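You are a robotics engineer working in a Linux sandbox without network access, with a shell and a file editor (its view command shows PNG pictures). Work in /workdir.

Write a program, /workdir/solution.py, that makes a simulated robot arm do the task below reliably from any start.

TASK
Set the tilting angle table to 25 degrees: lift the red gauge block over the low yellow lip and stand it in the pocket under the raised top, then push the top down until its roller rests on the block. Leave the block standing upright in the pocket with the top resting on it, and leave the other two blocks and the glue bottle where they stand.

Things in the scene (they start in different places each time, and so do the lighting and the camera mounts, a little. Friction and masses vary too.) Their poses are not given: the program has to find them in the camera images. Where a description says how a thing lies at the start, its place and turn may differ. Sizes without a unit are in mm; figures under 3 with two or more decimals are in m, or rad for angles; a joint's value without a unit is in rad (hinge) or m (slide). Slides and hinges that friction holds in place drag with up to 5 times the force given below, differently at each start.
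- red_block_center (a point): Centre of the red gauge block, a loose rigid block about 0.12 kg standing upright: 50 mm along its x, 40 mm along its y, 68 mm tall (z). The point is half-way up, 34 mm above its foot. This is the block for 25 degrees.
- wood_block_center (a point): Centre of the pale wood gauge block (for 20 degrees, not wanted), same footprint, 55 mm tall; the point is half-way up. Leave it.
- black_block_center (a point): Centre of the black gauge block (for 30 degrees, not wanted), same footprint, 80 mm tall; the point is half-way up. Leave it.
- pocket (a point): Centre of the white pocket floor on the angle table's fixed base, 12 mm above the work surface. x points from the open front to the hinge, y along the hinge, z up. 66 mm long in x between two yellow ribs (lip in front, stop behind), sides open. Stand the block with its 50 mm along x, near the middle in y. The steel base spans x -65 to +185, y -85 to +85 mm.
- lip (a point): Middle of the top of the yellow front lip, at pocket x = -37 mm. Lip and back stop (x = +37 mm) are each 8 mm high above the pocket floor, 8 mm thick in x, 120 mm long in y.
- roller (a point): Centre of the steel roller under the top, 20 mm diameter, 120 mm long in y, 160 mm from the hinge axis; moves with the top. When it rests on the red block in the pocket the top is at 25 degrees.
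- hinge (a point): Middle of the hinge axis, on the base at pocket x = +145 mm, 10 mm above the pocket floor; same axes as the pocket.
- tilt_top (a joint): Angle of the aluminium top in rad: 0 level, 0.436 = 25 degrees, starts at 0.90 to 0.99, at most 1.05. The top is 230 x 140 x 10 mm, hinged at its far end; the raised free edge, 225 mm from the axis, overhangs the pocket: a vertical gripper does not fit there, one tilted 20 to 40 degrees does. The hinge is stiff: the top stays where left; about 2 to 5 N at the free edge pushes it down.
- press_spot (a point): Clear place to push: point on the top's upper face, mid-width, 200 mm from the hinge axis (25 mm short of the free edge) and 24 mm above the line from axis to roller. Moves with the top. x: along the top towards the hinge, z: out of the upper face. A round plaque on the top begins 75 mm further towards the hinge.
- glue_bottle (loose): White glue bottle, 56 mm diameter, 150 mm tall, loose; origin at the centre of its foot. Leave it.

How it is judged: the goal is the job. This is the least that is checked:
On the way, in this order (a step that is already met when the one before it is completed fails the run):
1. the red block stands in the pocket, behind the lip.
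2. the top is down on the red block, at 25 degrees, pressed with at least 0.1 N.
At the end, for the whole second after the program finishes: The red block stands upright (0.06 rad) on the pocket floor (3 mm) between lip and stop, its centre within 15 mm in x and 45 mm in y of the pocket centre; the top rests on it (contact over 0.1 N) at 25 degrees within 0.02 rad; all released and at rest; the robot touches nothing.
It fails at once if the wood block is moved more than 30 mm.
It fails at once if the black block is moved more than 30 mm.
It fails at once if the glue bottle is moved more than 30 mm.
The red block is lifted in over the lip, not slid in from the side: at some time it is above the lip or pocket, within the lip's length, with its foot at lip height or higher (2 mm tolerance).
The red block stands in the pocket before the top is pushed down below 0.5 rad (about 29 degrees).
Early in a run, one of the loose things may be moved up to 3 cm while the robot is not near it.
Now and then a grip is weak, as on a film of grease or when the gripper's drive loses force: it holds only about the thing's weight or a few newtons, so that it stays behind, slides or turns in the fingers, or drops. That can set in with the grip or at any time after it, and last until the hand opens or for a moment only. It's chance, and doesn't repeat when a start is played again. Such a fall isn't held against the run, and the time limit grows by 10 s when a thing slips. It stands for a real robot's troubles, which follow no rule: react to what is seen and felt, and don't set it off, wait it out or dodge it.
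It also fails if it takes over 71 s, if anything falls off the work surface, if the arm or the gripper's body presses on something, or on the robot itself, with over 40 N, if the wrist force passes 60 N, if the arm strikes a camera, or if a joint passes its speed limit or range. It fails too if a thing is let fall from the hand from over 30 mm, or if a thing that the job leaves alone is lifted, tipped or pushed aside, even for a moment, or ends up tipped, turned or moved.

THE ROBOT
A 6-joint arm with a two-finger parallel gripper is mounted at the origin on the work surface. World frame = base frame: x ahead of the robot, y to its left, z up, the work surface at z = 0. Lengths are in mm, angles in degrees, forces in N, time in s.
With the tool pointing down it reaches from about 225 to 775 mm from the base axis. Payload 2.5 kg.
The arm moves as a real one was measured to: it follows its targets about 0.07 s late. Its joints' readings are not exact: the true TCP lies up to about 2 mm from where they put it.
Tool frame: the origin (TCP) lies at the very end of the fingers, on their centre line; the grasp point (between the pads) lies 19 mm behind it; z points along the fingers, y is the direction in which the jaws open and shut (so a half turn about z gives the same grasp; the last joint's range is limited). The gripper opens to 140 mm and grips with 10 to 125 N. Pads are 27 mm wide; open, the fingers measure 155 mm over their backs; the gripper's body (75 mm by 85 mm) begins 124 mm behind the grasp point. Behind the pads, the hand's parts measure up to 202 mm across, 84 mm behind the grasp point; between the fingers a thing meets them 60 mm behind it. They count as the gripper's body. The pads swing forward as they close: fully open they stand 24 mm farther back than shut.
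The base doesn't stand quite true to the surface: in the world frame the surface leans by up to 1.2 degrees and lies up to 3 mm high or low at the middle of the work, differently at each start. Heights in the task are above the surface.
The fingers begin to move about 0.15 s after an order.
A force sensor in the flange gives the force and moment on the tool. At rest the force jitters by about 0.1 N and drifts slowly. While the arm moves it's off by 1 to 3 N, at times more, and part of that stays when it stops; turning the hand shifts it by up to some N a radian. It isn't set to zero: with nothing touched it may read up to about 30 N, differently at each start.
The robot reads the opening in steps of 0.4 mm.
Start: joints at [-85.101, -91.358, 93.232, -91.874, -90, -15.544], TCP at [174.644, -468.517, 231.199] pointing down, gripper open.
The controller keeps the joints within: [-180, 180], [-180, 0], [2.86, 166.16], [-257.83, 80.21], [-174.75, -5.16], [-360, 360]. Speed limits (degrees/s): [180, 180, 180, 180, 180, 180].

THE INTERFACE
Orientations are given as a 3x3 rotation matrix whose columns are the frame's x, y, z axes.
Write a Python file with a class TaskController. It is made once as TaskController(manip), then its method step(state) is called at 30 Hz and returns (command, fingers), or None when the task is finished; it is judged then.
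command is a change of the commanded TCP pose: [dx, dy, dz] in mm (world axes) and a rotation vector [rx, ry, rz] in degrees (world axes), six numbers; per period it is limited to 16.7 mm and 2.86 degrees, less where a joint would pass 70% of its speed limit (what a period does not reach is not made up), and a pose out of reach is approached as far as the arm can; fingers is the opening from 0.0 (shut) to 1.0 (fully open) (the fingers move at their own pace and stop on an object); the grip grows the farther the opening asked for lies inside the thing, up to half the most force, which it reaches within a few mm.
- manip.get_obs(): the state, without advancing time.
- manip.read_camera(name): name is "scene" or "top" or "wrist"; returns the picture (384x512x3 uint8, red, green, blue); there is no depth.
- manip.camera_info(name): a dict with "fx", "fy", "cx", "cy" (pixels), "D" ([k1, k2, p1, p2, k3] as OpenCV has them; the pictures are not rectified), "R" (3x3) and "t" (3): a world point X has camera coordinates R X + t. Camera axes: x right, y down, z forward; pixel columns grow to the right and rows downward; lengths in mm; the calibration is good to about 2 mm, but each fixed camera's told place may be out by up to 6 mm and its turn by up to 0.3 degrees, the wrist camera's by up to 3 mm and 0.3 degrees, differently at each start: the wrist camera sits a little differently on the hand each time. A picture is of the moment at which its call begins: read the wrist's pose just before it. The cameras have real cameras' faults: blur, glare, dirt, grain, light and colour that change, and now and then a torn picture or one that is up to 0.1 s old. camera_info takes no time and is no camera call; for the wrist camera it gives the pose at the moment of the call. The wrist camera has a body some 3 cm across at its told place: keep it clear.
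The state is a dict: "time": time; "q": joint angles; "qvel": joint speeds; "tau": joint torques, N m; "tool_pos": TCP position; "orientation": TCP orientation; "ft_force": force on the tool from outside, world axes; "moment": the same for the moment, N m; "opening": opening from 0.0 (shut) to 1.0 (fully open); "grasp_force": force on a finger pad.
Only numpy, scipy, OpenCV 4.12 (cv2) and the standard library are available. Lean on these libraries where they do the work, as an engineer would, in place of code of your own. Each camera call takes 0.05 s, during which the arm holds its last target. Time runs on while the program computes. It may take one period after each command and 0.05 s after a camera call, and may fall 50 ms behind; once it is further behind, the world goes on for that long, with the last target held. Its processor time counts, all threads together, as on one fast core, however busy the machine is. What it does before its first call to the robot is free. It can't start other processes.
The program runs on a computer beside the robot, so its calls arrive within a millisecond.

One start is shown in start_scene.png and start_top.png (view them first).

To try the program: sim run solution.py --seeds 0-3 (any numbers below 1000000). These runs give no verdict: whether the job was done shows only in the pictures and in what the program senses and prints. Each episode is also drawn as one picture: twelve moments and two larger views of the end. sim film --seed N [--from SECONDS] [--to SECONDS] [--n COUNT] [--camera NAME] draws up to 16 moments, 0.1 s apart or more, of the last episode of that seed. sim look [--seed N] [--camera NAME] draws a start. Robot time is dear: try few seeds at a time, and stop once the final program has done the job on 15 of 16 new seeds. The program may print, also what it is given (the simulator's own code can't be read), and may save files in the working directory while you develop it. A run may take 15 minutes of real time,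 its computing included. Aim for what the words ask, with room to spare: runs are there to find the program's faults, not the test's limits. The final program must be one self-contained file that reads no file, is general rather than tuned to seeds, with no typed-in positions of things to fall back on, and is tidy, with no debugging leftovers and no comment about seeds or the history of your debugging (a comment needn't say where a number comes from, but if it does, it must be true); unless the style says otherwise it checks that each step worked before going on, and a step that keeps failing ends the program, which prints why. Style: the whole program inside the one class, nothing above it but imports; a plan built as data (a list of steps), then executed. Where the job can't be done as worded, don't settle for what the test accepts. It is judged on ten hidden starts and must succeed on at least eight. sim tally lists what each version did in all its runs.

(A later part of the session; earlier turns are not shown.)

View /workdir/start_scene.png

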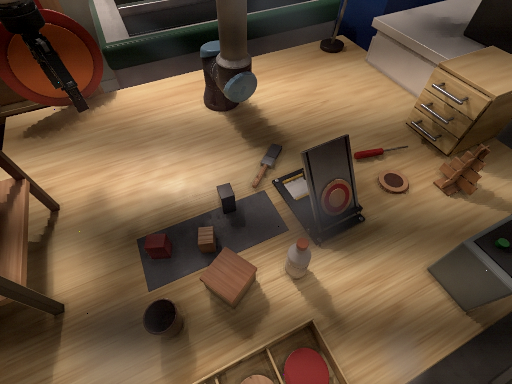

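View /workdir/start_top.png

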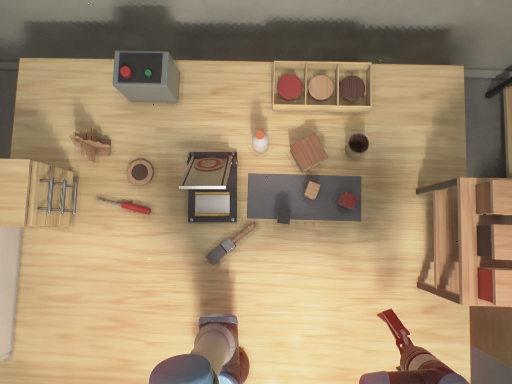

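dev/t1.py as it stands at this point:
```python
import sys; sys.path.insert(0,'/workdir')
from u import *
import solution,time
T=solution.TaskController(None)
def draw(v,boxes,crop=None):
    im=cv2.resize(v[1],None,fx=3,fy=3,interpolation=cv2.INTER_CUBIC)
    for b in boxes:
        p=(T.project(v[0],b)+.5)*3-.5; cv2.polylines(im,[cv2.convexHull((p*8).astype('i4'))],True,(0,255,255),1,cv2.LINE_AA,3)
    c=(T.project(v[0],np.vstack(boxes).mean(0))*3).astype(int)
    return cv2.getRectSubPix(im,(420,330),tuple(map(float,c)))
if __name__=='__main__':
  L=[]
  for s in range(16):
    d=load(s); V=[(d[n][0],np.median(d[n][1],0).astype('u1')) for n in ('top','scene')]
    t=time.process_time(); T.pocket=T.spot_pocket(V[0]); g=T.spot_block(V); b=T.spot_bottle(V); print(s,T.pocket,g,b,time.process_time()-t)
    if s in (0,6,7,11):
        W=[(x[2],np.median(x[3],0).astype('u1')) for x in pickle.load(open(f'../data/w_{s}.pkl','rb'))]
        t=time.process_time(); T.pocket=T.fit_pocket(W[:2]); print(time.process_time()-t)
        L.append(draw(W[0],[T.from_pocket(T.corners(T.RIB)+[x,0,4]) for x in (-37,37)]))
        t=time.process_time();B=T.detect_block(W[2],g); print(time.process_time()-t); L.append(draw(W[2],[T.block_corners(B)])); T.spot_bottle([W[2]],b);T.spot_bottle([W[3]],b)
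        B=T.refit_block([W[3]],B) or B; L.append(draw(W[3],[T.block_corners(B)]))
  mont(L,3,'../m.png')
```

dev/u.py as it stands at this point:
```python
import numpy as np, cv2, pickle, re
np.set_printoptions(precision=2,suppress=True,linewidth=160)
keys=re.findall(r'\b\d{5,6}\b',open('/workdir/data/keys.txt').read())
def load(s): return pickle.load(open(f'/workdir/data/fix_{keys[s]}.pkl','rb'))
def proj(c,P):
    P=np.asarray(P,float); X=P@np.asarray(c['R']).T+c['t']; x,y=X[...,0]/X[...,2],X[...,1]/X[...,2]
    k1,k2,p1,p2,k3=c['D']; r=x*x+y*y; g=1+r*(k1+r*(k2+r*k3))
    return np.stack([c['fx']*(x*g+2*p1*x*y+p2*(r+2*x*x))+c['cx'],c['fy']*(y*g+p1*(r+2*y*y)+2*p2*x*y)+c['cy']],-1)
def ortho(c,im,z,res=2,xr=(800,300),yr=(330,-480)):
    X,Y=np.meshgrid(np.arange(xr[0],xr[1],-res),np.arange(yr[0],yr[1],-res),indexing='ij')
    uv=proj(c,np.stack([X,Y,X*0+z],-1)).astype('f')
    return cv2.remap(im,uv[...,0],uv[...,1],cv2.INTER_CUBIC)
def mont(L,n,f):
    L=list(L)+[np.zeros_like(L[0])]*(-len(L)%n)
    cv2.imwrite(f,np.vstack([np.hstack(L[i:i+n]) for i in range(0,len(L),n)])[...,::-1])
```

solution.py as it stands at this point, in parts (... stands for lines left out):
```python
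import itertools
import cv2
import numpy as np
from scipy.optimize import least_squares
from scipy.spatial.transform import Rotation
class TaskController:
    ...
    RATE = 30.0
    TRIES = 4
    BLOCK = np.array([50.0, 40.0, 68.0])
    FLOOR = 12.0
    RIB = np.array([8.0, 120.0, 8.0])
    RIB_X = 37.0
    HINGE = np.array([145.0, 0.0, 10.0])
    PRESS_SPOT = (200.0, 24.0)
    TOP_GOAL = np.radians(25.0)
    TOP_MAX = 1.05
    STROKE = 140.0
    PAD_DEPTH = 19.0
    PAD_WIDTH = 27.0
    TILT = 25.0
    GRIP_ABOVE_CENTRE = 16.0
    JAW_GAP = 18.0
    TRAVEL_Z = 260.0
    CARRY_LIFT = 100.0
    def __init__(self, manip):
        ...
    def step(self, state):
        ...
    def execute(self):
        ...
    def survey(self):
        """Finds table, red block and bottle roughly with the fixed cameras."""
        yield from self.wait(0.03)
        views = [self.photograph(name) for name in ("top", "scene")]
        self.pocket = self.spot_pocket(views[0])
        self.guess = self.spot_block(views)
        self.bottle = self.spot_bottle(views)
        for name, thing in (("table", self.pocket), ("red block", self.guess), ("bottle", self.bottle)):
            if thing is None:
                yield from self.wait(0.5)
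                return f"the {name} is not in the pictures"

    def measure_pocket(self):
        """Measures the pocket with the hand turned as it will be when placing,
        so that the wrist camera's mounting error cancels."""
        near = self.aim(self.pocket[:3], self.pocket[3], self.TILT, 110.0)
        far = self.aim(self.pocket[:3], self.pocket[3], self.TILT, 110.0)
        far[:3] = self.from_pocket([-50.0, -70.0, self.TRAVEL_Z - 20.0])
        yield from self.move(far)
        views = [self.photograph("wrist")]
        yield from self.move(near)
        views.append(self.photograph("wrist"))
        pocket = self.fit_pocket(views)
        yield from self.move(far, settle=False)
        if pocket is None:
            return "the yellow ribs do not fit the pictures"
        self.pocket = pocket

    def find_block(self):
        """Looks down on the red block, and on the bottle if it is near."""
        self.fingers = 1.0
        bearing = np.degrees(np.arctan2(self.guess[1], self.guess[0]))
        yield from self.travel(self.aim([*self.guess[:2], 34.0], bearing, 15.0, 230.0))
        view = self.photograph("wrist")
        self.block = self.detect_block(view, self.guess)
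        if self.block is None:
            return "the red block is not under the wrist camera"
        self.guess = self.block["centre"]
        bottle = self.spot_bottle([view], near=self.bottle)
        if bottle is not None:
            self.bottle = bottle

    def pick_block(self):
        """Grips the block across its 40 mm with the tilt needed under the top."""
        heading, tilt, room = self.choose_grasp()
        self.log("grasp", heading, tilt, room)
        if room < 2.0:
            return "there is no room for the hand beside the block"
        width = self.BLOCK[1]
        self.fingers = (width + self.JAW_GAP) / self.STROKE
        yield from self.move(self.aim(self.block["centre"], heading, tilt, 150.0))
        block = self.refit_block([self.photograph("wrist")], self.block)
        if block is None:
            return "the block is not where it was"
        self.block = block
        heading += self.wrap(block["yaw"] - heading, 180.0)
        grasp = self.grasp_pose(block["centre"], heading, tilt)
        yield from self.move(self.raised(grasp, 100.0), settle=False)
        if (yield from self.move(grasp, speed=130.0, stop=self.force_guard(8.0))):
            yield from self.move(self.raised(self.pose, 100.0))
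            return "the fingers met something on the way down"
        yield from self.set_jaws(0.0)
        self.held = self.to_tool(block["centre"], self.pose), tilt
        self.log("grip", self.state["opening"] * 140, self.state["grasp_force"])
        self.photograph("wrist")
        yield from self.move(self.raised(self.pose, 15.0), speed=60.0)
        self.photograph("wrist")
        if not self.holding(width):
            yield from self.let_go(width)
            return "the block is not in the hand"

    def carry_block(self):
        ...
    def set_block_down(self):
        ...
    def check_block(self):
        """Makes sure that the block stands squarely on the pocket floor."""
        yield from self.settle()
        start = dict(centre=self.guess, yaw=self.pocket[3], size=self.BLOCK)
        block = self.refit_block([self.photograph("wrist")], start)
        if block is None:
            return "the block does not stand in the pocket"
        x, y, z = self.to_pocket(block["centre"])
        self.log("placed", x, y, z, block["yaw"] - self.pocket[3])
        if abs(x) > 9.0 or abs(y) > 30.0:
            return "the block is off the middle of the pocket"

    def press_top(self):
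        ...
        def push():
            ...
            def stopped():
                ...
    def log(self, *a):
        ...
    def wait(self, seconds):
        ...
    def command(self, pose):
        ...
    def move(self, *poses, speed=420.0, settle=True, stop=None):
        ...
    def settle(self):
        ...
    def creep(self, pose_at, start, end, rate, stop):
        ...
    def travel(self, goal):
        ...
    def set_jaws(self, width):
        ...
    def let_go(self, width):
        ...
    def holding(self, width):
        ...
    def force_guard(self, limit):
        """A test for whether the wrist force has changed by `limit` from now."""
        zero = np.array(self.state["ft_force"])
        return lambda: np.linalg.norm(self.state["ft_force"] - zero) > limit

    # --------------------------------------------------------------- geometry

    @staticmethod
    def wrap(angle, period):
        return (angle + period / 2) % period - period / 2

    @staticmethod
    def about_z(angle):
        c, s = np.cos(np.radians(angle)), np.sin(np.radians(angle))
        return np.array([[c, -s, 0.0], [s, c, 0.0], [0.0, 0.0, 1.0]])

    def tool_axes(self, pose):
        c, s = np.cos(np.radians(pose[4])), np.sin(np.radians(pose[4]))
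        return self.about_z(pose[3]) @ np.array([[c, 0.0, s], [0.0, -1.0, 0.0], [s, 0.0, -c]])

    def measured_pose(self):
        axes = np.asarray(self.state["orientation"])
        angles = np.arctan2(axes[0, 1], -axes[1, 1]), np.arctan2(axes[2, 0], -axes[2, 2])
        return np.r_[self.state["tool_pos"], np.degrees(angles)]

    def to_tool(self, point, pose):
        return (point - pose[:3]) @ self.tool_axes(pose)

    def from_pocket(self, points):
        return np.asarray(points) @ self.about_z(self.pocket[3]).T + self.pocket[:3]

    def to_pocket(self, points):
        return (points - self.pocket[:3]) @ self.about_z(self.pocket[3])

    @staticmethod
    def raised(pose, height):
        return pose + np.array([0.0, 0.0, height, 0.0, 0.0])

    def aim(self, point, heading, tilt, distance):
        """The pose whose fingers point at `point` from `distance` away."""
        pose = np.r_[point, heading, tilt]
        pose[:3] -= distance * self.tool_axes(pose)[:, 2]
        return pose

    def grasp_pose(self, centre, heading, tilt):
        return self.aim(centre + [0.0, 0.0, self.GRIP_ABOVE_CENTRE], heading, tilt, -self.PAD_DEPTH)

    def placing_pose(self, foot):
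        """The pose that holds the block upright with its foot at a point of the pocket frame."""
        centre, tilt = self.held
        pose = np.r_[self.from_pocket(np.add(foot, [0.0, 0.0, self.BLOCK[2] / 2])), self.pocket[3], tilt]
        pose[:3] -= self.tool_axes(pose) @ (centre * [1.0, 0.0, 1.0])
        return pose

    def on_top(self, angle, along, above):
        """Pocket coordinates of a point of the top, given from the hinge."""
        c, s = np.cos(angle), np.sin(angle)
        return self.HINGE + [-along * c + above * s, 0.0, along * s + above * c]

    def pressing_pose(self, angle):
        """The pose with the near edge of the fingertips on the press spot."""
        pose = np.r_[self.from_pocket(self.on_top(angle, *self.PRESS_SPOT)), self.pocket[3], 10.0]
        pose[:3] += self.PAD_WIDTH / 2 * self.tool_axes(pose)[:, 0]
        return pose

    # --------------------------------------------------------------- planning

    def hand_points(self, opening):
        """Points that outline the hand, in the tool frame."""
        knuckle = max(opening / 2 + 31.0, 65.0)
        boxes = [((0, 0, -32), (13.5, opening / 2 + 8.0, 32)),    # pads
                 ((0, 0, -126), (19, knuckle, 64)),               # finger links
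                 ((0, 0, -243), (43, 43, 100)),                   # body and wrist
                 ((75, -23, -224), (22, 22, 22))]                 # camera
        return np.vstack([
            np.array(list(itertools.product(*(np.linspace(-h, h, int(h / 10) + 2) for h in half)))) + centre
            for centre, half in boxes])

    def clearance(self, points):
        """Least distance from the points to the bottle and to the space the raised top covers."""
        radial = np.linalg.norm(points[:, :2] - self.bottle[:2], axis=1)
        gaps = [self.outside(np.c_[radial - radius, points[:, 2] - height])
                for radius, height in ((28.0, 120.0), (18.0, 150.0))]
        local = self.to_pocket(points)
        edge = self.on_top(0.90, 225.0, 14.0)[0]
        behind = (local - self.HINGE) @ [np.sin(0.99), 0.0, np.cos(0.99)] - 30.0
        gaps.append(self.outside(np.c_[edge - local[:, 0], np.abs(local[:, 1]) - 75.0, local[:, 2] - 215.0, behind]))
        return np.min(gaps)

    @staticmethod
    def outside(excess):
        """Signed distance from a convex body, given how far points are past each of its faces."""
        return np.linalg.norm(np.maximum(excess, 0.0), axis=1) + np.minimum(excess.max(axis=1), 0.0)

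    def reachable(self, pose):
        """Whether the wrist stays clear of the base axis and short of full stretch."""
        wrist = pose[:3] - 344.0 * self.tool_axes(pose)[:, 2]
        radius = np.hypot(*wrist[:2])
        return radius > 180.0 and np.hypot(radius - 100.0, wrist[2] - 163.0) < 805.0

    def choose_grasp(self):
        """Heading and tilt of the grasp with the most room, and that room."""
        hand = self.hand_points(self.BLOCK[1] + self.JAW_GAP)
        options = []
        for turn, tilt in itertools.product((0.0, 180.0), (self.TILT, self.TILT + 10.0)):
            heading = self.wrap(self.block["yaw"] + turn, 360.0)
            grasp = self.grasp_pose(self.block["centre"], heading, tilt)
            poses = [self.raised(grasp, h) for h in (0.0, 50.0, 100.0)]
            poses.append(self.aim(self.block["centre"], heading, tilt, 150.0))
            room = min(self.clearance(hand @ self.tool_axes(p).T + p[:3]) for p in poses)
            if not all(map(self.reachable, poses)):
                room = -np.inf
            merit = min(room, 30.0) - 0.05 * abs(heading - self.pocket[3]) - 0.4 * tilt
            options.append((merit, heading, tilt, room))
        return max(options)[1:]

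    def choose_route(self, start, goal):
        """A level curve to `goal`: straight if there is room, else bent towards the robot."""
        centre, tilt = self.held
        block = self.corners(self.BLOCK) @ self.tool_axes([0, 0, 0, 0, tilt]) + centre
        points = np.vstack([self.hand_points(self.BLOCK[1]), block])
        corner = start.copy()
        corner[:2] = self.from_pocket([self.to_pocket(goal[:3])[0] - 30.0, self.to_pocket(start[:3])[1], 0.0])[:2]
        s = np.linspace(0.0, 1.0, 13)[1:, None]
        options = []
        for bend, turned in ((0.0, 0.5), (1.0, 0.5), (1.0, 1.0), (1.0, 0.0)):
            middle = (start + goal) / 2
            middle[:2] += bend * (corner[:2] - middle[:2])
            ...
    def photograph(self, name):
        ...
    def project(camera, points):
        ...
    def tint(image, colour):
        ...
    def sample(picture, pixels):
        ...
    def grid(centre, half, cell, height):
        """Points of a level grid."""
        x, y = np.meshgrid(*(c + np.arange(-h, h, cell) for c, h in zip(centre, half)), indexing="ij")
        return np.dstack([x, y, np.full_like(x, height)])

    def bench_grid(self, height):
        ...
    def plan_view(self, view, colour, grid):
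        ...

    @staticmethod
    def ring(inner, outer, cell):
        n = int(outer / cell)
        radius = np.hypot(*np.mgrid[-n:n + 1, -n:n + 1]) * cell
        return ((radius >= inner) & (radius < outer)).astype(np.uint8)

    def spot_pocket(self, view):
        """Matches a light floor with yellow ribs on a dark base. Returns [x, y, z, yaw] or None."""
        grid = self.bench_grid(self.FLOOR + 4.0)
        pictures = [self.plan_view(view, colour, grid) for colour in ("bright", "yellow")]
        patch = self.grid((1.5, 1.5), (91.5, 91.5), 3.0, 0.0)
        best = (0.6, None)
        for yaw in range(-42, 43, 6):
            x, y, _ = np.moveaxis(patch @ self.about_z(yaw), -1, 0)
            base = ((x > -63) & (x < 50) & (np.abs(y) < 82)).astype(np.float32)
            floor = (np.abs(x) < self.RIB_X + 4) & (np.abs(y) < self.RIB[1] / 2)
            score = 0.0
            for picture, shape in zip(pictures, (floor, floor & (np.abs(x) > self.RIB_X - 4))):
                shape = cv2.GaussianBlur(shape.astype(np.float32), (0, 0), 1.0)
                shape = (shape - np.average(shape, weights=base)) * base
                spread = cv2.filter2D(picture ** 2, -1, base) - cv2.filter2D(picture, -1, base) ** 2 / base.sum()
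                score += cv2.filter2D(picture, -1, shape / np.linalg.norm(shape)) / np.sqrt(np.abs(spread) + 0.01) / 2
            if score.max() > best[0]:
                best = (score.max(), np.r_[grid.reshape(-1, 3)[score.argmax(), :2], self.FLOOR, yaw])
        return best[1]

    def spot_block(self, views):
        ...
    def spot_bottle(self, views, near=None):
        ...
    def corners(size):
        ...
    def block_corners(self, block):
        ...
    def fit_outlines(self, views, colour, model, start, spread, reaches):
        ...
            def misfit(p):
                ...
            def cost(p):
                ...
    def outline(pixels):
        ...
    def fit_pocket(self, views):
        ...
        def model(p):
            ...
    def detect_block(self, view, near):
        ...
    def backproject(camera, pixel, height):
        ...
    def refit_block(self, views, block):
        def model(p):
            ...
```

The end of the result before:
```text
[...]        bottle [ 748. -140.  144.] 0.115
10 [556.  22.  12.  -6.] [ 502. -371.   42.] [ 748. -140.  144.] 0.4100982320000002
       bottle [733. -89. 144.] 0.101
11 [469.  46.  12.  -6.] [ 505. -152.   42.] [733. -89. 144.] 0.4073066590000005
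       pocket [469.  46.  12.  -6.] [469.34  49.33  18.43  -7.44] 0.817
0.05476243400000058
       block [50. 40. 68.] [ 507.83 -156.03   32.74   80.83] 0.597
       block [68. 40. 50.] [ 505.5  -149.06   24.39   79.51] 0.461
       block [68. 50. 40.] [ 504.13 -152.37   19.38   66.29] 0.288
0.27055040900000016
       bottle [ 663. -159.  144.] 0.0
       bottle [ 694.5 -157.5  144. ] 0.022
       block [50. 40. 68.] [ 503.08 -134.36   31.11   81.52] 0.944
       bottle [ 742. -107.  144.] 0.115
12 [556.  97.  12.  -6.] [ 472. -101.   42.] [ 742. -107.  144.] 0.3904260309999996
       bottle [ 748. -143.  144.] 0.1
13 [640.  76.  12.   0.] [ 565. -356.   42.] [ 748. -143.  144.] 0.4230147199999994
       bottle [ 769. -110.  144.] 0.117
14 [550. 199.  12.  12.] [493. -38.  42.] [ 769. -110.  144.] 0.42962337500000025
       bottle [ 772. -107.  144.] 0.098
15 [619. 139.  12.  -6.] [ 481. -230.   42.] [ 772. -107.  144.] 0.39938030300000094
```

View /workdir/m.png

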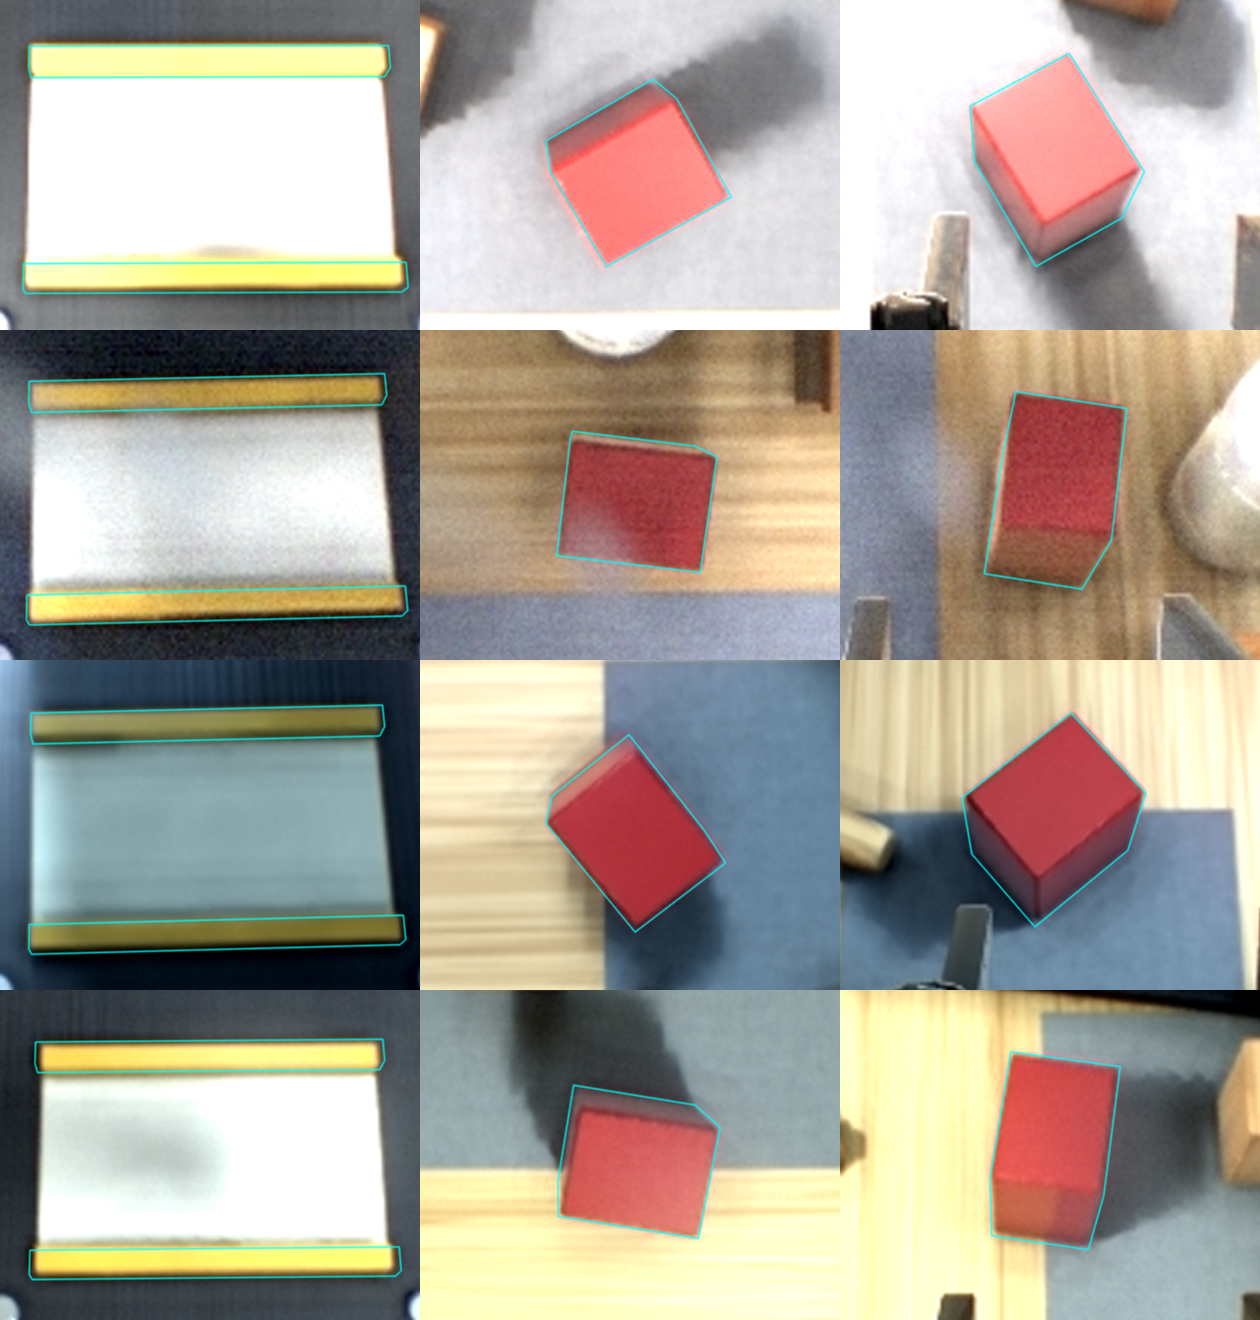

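```bash
cd /workdir/dev; cat > t2.py <<'E'
from t1 import *
P={0:[520,175,12,-7.8],6:[553,168,12,1.4],7:[538,155,12,-2.5],11:[470,49,12,-7.4]}
old=T.tint
def lin(im,c):
    r,g,b=cv2.split(cv2.GaussianBlur(im.astype('f'),(0,0),.7)); return (np.minimum(r,g)-b)/600
for s in P:
    W=[(x[2],np.median(x[3],0).astype('u1')) for x in pickle.load(open(f'../data/w_{s}.pkl','rb'))]
    for f in (old,lin):
        T.tint=f
        def model(p): return [(T.corners(T.RIB+[p[6],p[5],0])+[x*(37+p[4]/2),0,4])@T.about_z(p[3]).T+p[:3] for x in (-1,1)]
        for V,sp in ((W[:1],.001),(W[1:2],.001),(W[:2],10)):
            print(s,f.__name__,len(V),*T.fit_outlines(V,'yellow',model,np.r_[P[s],0,0,0],np.array([20,20,20,10,sp,sp,sp]),(12,8,4,4)))
E
python3 t2.py
```

```text
0 tint 1 [518.22 175.72  31.12  -7.68  -0.    -0.     0.  ] 0.7922705314009661
0 tint 1 [514.38 172.61  37.    -8.01  -0.    -0.     0.  ] 0.9940476190476191
0 tint 2 [522.29 174.17  16.1   -7.91   2.72   5.54   2.78] 0.8906666666666667
0 lin 1 [520.68 175.22  23.27  -7.51  -0.     0.     0.  ] 0.89
0 lin 1 [515.98 172.9   31.61  -8.02  -0.     0.     0.  ] 0.9939024390243902
0 lin 2 [523.62 174.05  11.78  -7.74   2.46   5.05   1.99] 0.8858695652173914
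6 tint 1 [549.57 168.88  27.48   1.33  -0.     0.     0.  ] 0.900497512437811
6 tint 1 [546.96 166.37  31.42   1.56  -0.     0.     0.  ] 0.9625
6 tint 2 [555.13 168.33  10.1    1.39   3.61   6.29   2.27] 0.9836065573770492
6 lin 1 [552.61 168.59  18.73   1.62   0.     0.    -0.  ] 0.9487179487179487
6 lin 1 [552.41 168.68  17.01   1.66   0.     0.    -0.  ] 0.9354838709677419
6 lin 2 [555.8  168.14   9.32   1.6    2.31   3.24  -1.01] 0.9712643678160919
7 tint 1 [535.86 155.55  23.46  -2.37   0.    -0.     0.  ] 1.0
7 tint 1 [534.37 154.41  24.39  -2.78  -0.     0.     0.  ] 1.0
7 tint 2 [540.32 154.72   9.38  -2.47   3.13   4.22   0.77] 0.9916201117318436
7 lin 1 [537.69 155.45  19.37  -2.49   0.    -0.    -0.  ] 1.0
7 lin 1 [535.76 154.96  21.49  -2.46   0.    -0.    -0.  ] 1.0
7 lin 2 [542.39 154.83   4.77  -2.5    3.38   5.26  -0.2 ] 0.9886363636363636
11 tint 1 [469.25  49.75  19.6   -7.57  -0.    -0.     0.  ] 0.7989690721649485
11 tint 1 [466.35  46.13  23.82  -7.36  -0.    -0.     0.  ] 0.879746835443038
11 tint 2 [474.86  48.06   2.    -7.52   2.81   5.85   3.29] 1.0
11 lin 1 [473.33  48.47   7.19  -7.74   0.    -0.    -0.  ] 1.0
11 lin 1 [472.79  47.56   7.26  -7.56   0.    -0.    -0.  ] 1.0
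11 lin 2 [474.25  48.09   3.94  -7.69   0.79   0.88  -0.37] 1.0
```

```bash
cd /workdir/dev; cat > t3.py <<'E'
from t1 import *
from scipy.optimize import least_squares
def fit(views,feat,segs,start,spread,reaches,thr):
    # segs: (n,2,3) local, ccw seen from above; params x y z yaw grow
    pics=[feat(v[1]) for v in views]
    pts=[];tan=[]
    for a,b in np.array(segs,float):
        L=np.linalg.norm(b-a)
        for s in np.linspace(3,L-3,int(L/2.5))/L: pts.append(a+s*(b-a)); tan.append((b-a)/L)
    pts,tan=np.array(pts),np.array(tan)
    W=lambda p,q:q@T.about_z(p[3]).T+p[:3]
    p=np.array(start,float)
    for reach in reaches:
        off=np.arange(-reach,reach+.1,.25);E=[]
        for (c,_),pic in zip(views,pics):
            u=T.project(c,W(p,pts)); t=T.project(c,W(p,pts+tan))-u; n=np.c_[-t[:,1],t[:,0]]/np.linalg.norm(t,axis=1)[:,None]
            pr=T.sample(pic,u[:,None]+off[:,None]*n[:,None]); f=pr[:,:-6]-pr[:,6:]
            b=f.argmax(1); g=f.max(1)>thr
            E.append((c,pts[g],(u+off[3:-3][b,None]*n)[g],n[g]))
        mis=lambda p:np.concatenate([((T.project(c,W(p,q))-f)*n).sum(1)+p[4] for c,q,f,n in E])
        def cost(p):
            e=mis(p); return np.r_[e/(1+(5*e/reach)**2)**.25,2*(p-start)/spread]
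        p=least_squares(cost,p).x
    return p,(abs(mis(p))<1).sum()/len(pts)/len(views)
P={0:[523,175,12,-7.8],6:[555,168,12,1.4],7:[540,155,12,-2.5],11:[474,49,12,-7.4]}
segs=[[(41,-60,8),(41,60,8)],[(33,60,0),(-33,60,0)],[(-41,60,0),(-41,-60,0)],[(-33,-60,0),(33,-60,0)]]
def lum(im): return cv2.GaussianBlur(im.astype('f')@np.float32([.3,.59,.11]),(0,0),.6)
for s in P:
    W=[(x[2],np.median(x[3],0).astype('u1')) for x in pickle.load(open(f'../data/w_{s}.pkl','rb'))]
    for nm,f,thr in (('lum',lum,10),('lin',lambda im:lum(im)**2.2/255**1.2,5)):
        for V,sp in ((W[:1],.001),(W[1:2],.001),(W[:2],2)):
            print(s,nm,len(V),*fit(V,f,segs,np.r_[P[s],0],np.array([20,20,30,10,sp]),(5,4,3),thr))
E
python3 t3.py
```

```text
0 lum 1 [520.73 174.82  22.72  -7.73  -0.  ] 1.0
0 lum 1 [518.76 173.96  25.22  -7.94  -0.  ] 1.0
0 lum 2 [520.99 174.49  20.21  -7.89   0.49] 0.9358108108108109
0 lin 1 [521.42 174.52  20.42  -7.66  -0.  ] 1.0
0 lin 1 [519.27 174.14  23.3   -7.89  -0.  ] 1.0
0 lin 2 [520.79 174.5   20.41  -7.98   0.25] 0.8885135135135135
6 lum 1 [553.05 168.32  17.19   1.88  -0.  ] 0.9527027027027027
6 lum 1 [553.03 169.11  15.22   1.8   -0.  ] 0.9864864864864865
6 lum 2 [551.37 168.48  21.05   1.7   -0.53] 0.9256756756756757
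6 lin 1 [554.75 168.37  12.28   1.85  -0.  ] 0.8783783783783784
6 lin 1 [555.45 169.56   9.26   1.72  -0.  ] 0.8378378378378378
6 lin 2 [550.97 168.56  22.21   1.6   -1.22] 0.875
7 lum 1 [538.92 155.44  16.1   -2.54  -0.  ] 1.0
7 lum 1 [538.91 156.05  13.9   -2.7   -0.  ] 0.9864864864864865
7 lum 2 [537.54 155.59  19.17  -2.57  -0.39] 0.9831081081081081
7 lin 1 [540.75 155.6   11.    -2.57  -0.  ] 0.8243243243243243
7 lin 1 [541.17 156.43   7.99  -2.65  -0.  ] 0.8243243243243243
7 lin 2 [537.24 155.72  20.15  -2.58  -1.  ] 0.9087837837837838
11 lum 1 [473.49  48.18   6.75  -7.54  -0.  ] 1.0
11 lum 1 [473.36  47.82   5.56  -7.53  -0.  ] 1.0
11 lum 2 [473.29  47.9    6.67  -7.55  -0.11] 1.0
11 lin 1 [474.79  47.69   2.99  -7.45  -0.  ] 0.9864864864864865
11 lin 1 [475.75  48.37  -0.91  -7.42  -0.  ] 1.0
11 lin 2 [472.97  47.75   7.78  -7.42  -0.75] 0.9493243243243243
```

```bash
cd /workdir; python3 - <<'E'
s=open('solution.py').read()
a=s.index("    @staticmethod\n    def corners(size):")
s=s[:a]+'''    @staticmethod
    def corners(size):
        return np.array(list(itertools.product((-0.5, 0.5), repeat=3))) * size

    @staticmethod
    def eye(camera):
        return -np.asarray(camera["t"]) @ camera["R"]

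    def fit_edges(self, view, edges, place, start, spread, reaches, darker_outside=False):
        """Fits a wire model to the edges in a picture.

        `edges` are pairs of points, place(params, points) puts them in the world, and
        `spread` is how far the parameters may be from `start`. Returns the parameters
        and the share of the model that lies on an edge.
        """
        camera, image = view
        picture = cv2.GaussianBlur(image.astype(np.float32), (0, 0), 0.7)
        points, ahead = [], []
        for a, b in np.asarray(edges, float):
            length = np.linalg.norm(b - a)
            along = np.linspace(3.0, length - 3.0, int(length / 2.5))[:, None]
            points.extend(a + (b - a) * along / length)
            ahead.extend(a + (b - a) * (along + 1.0) / length)
        points, ahead = np.array(points), np.array(ahead)
        params = start
        for reach in reaches:
            pixels = self.project(camera, place(params, points))
            tangents = self.project(camera, place(params, ahead)) - pixels
            tangents /= np.linalg.norm(tangents, axis=1, keepdims=True)
            normals = tangents[:, ::-1] * [-1.0, 1.0]
            offsets = np.arange(-reach - 0.75, reach + 0.8, 0.25)
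            lines = pixels[:, None] + offsets[:, None] * normals[:, None]
            profile = sum(self.sample(picture, lines + shift * tangents[:, None]) for shift in (-1.5, 0.0, 1.5)) / 3
            change = profile[:, :-6] - profile[:, 6:]
            strength = change @ [0.3, 0.59, 0.11] if darker_outside else np.linalg.norm(change, axis=2)
            offsets = offsets[3:-3]
            best = (strength * (1.0 - 0.4 * (offsets / reach) ** 2)).argmax(axis=1)
            seen = strength[np.arange(len(best)), best] > 8.0
            found = pixels + offsets[best, None] * normals

            def misfit(p):
                return ((self.project(camera, place(p, points)) - found) * normals).sum(axis=1)[seen]

            def cost(p):
                error = misfit(p)
                return np.r_[error / (1.0 + (6.0 * error / reach) ** 2) ** 0.3, 2.0 * (p - start) / spread]

            params = least_squares(cost, params, max_nfev=12).x
        return params, np.sum(np.abs(misfit(params)) < 1.2) / len(points)

    def fit_pocket(self, view):
        """Fits the outline of floor and ribs against the dark base. Returns [x, y, z, yaw] or None."""
        grid = self.grid(self.pocket[:2], (120.0, 120.0), 1.5, self.FLOOR + 4.0)
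        start = self.spot_pocket(view, grid, self.pocket[3] + np.arange(-8.0, 8.1, 2.0))
        if start is None:
            return None
        outer, inner = self.RIB_X + self.RIB[0] / 2, self.RIB_X - self.RIB[0] / 2
        y, z = self.RIB[1] / 2, self.RIB[2]
        edges = [[(outer, -y, z), (outer, y, z)], [(inner, y, 0), (-inner, y, 0)],
                 [(-outer, y, 0), (-outer, -y, 0)], [(-inner, -y, 0), (inner, -y, 0)]]
        pocket, matched = self.fit_edges(view, edges, lambda p, points: points @ self.about_z(p[3]).T + p[:3],
                                         start, np.array([10.0, 10.0, 6.0, 5.0]), (5, 4, 3), darker_outside=True)
        self.log("pocket", self.pocket, start, pocket, matched)
        return pocket if matched > 0.6 else None

    def detect_block(self, view, near, size, radius=60.0):
        """Finds the block within `radius` of the point `near`, resting with size[2] upright.

        Its upper face must look red. Its glossy sides may, but often mirror the bench.
        """
        eye = self.eye(view[0])
        height = near[2] + size[2] / 2
        centre, yaws = np.array(near), np.arange(0.0, 180.0, 12.0)
        for cell, reach in ((2.0, radius), (1.0, 12.0)):
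            grid = self.grid(centre[:2], (reach + 60.0,) * 2, cell, height)
            red = np.clip((self.plan_view(view, "red", grid) - 0.04) / 0.10, 0.0, 1.0)
            within = np.linalg.norm(grid[..., :2] - centre[:2], axis=2) <= reach
            half = int(60.0 / cell)
            best = (0.0, None, None)
            for yaw in yaws:
                corners = self.corners(size) @ self.about_z(yaw).T + centre
                seen = eye + (corners - eye) * ((height - eye[2]) / (corners[:, 2:] - eye[2]))
                cells = np.round(8 * ((seen - centre)[:, 1::-1] / cell + half)).astype(np.int32)
                shape = np.zeros((2 * half + 1,) * 2, np.float32)
                cv2.fillConvexPoly(shape, cv2.convexHull(cells), 1.0, shift=3)
                cv2.fillConvexPoly(shape, cv2.convexHull(cells[1::2]), 2.0, shift=3)
                score = (cv2.filter2D(red, -1, shape) - np.sum(shape > 1.5)) * within * cell ** 2
                if score.max() > best[0]:
                    best = (score.max(), grid.reshape(-1, 3)[score.argmax()], yaw)
            if best[1] is None:
                return None
            centre[:2], yaws = best[1][:2], best[2] + np.arange(-9.0, 9.1, 3.0)
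        block = self.fit_block(view, dict(centre=centre, yaw=best[2], pitch=0.0, size=size), 3.0, 0.1)
        self.log("  score", best[0], centre, best[2])
        return block and dict(block, score=best[0])

    def block_axes(self, yaw, pitch):
        return Rotation.from_euler("ZY", [yaw, pitch], degrees=True).as_matrix()

    def fit_block(self, view, block, height_spread, pitch_spread, reaches=(5, 4, 3)):
        """Fits the edges of the block's faces that are turned to the camera."""
        corners = self.corners(block["size"])
        eye = (self.eye(view[0]) - block["centre"]) @ self.block_axes(block["yaw"], block["pitch"])
        facing = np.sign(corners) * (eye - corners) > 0.08 * np.linalg.norm(eye)
        edges = [(corners[i], corners[j]) for i, j in itertools.combinations(range(8), 2)
                 if np.sum(corners[i] != corners[j]) == 1 and np.any(facing[i] & (corners[i] == corners[j]))]
        p, matched = self.fit_edges(view, edges, lambda p, points: points @ self.block_axes(*p[3:]).T + p[:3],
                                    np.r_[block["centre"], block["yaw"], block["pitch"]],
                                    np.array([10.0, 10.0, height_spread, 10.0, pitch_spread]), reaches)
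        self.log("block", block["size"], p, matched)
        return dict(block, centre=p[:3], yaw=p[3], pitch=p[4], matched=matched) if matched > 0.4 else None
'''
a=s.index("    def spot_pocket"); b=s.index("        best = (0.6, None)")
s=s[:a]+'''    def spot_pocket(self, view, grid, yaws):
        """Matches a light floor with yellow ribs on a dark base. Returns [x, y, z, yaw] or None."""
        cell = grid[1, 0, 0] - grid[0, 0, 0]
        pictures = [self.plan_view(view, colour, grid) for colour in ("bright", "yellow")]
        patch = self.grid((0.0, 0.0), (90.0, 90.0), cell, 0.0)
'''+s[b:]
s=s.replace("for yaw in range(-42, 43, 6):","for yaw in yaws:")
s=s.replace("np.arange(-h, h, cell)","np.arange(-h, h + cell / 2, cell)")
s=s.replace("self.spot_pocket(views[0])","self.spot_pocket(views[0], self.bench_grid(self.FLOOR + 4.0), range(-42, 43, 6))")
s=s.replace('''        yield from self.move(far)
        views = [self.photograph("wrist")]
        yield from self.move(near)
        views.append(self.photograph("wrist"))
        pocket = self.fit_pocket(views)
''','''        yield from self.move(far, settle=False)
        yield from self.move(near)
        pocket = self.fit_pocket(self.photograph("wrist"))
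''')
s=s.replace("self.detect_block(view, self.guess)","self.detect_block(view, np.r_[self.guess[:2], 34.0], self.BLOCK)")
s=s.replace('''self.refit_block([self.photograph("wrist")], self.block)''','''self.detect_block(self.photograph("wrist"), self.block["centre"], self.BLOCK)''')
s=s.replace('''        start = dict(centre=self.guess, yaw=self.pocket[3], size=self.BLOCK)
        block = self.refit_block([self.photograph("wrist")], start)
''','''        block = self.detect_block(self.photograph("wrist"), self.guess, self.BLOCK)
''')
s=s.replace('''        yield from self.set_jaws(0.0)
''','''        yield from self.set_jaws(0.0)
        self.fit_block(self.photograph("wrist"), dict(block, yaw=heading), 5.0, 5.0)
''')
open('solution.py','w').write(s)
E
cd dev; cat > t1.py <<'E'
import sys; sys.path.insert(0,'/workdir')
from u import *
import solution,time,itertools
T=solution.TaskController(None)
T.log=lambda *a:print('   ',*a)
def draw(v,B):
    im=cv2.resize(v[1],None,fx=3,fy=3,interpolation=cv2.INTER_CUBIC)
    if B is None: return cv2.resize(v[1],(420,330))
    c=T.corners(B['size']); b=c@T.block_axes(B['yaw'],B['pitch']).T+B['centre']
    p=(((T.project(v[0],b)+.5)*3-.5)*8).astype(int)
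    for i,j in itertools.combinations(range(8),2):
        if (c[i]!=c[j]).sum()==1: cv2.line(im,tuple(p[i].tolist()),tuple(p[j].tolist()),(0,255,255),1,cv2.LINE_AA,3)
    c=(T.project(v[0],b.mean(0))*3).astype(int)
    return cv2.getRectSubPix(im,(420,330),tuple(map(float,c)))
if __name__=='__main__':
  L=[]
  for s in (0,6,7,11):
    d=load(s); V=[(d[n][0],np.median(d[n][1],0).astype('u1')) for n in ('top','scene')]
    T.pocket=T.spot_pocket(V[0],T.bench_grid(16),range(-42,43,6)); g=T.spot_block(V)
    W=[(x[2],np.median(x[3],0).astype('u1')) for x in pickle.load(open(f'../data/w_{s}.pkl','rb'))]
    t=time.process_time(); T.pocket=T.fit_pocket(W[0]); print(time.process_time()-t)
    for w in W[2:]:
      for sz in (T.BLOCK[[2,1,0]],T.BLOCK[[2,0,1]],T.BLOCK):
        t=time.process_time();B=T.detect_block(w,np.r_[g[:2],sz[2]/2],sz)
      print(time.process_time()-t); L.append(draw(w,B))
  mont(L,4,'../m.png')
E
python3 t1.py
```

View /workdir/m.png

```text
    pocket [529. 175.  12.  -6.] [523.  173.5  12.   -8. ] [520.96 174.73  21.88  -7.73] 1.0
0.13132701299999994
Traceback (most recent call last):
  File "/workdir/dev/t1.py", line 24, in <module>
    t=time.process_time();B=T.detect_block(w,np.r_[g[:2],sz[2]/2],sz)
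                            ~~~~~~~~~~~~~~^^^^^^^^^^^^^^^^^^^^^^^^^^^
  File "/workdir/solution.py", line 628, in detect_block
    cv2.fillConvexPoly(shape, cv2.convexHull(cells[1::2]), 2.0, shift=3)
                              ~~~~~~~~~~~~~~^^^^^^^^^^^^^
cv2.error: OpenCV(4.12.0) /io/opencv/modules/imgproc/src/convhull.cpp:143: error: (-215:Assertion failed) total >= 0 && (depth == CV_32F || depth == CV_32S) in function 'convexHull'
```

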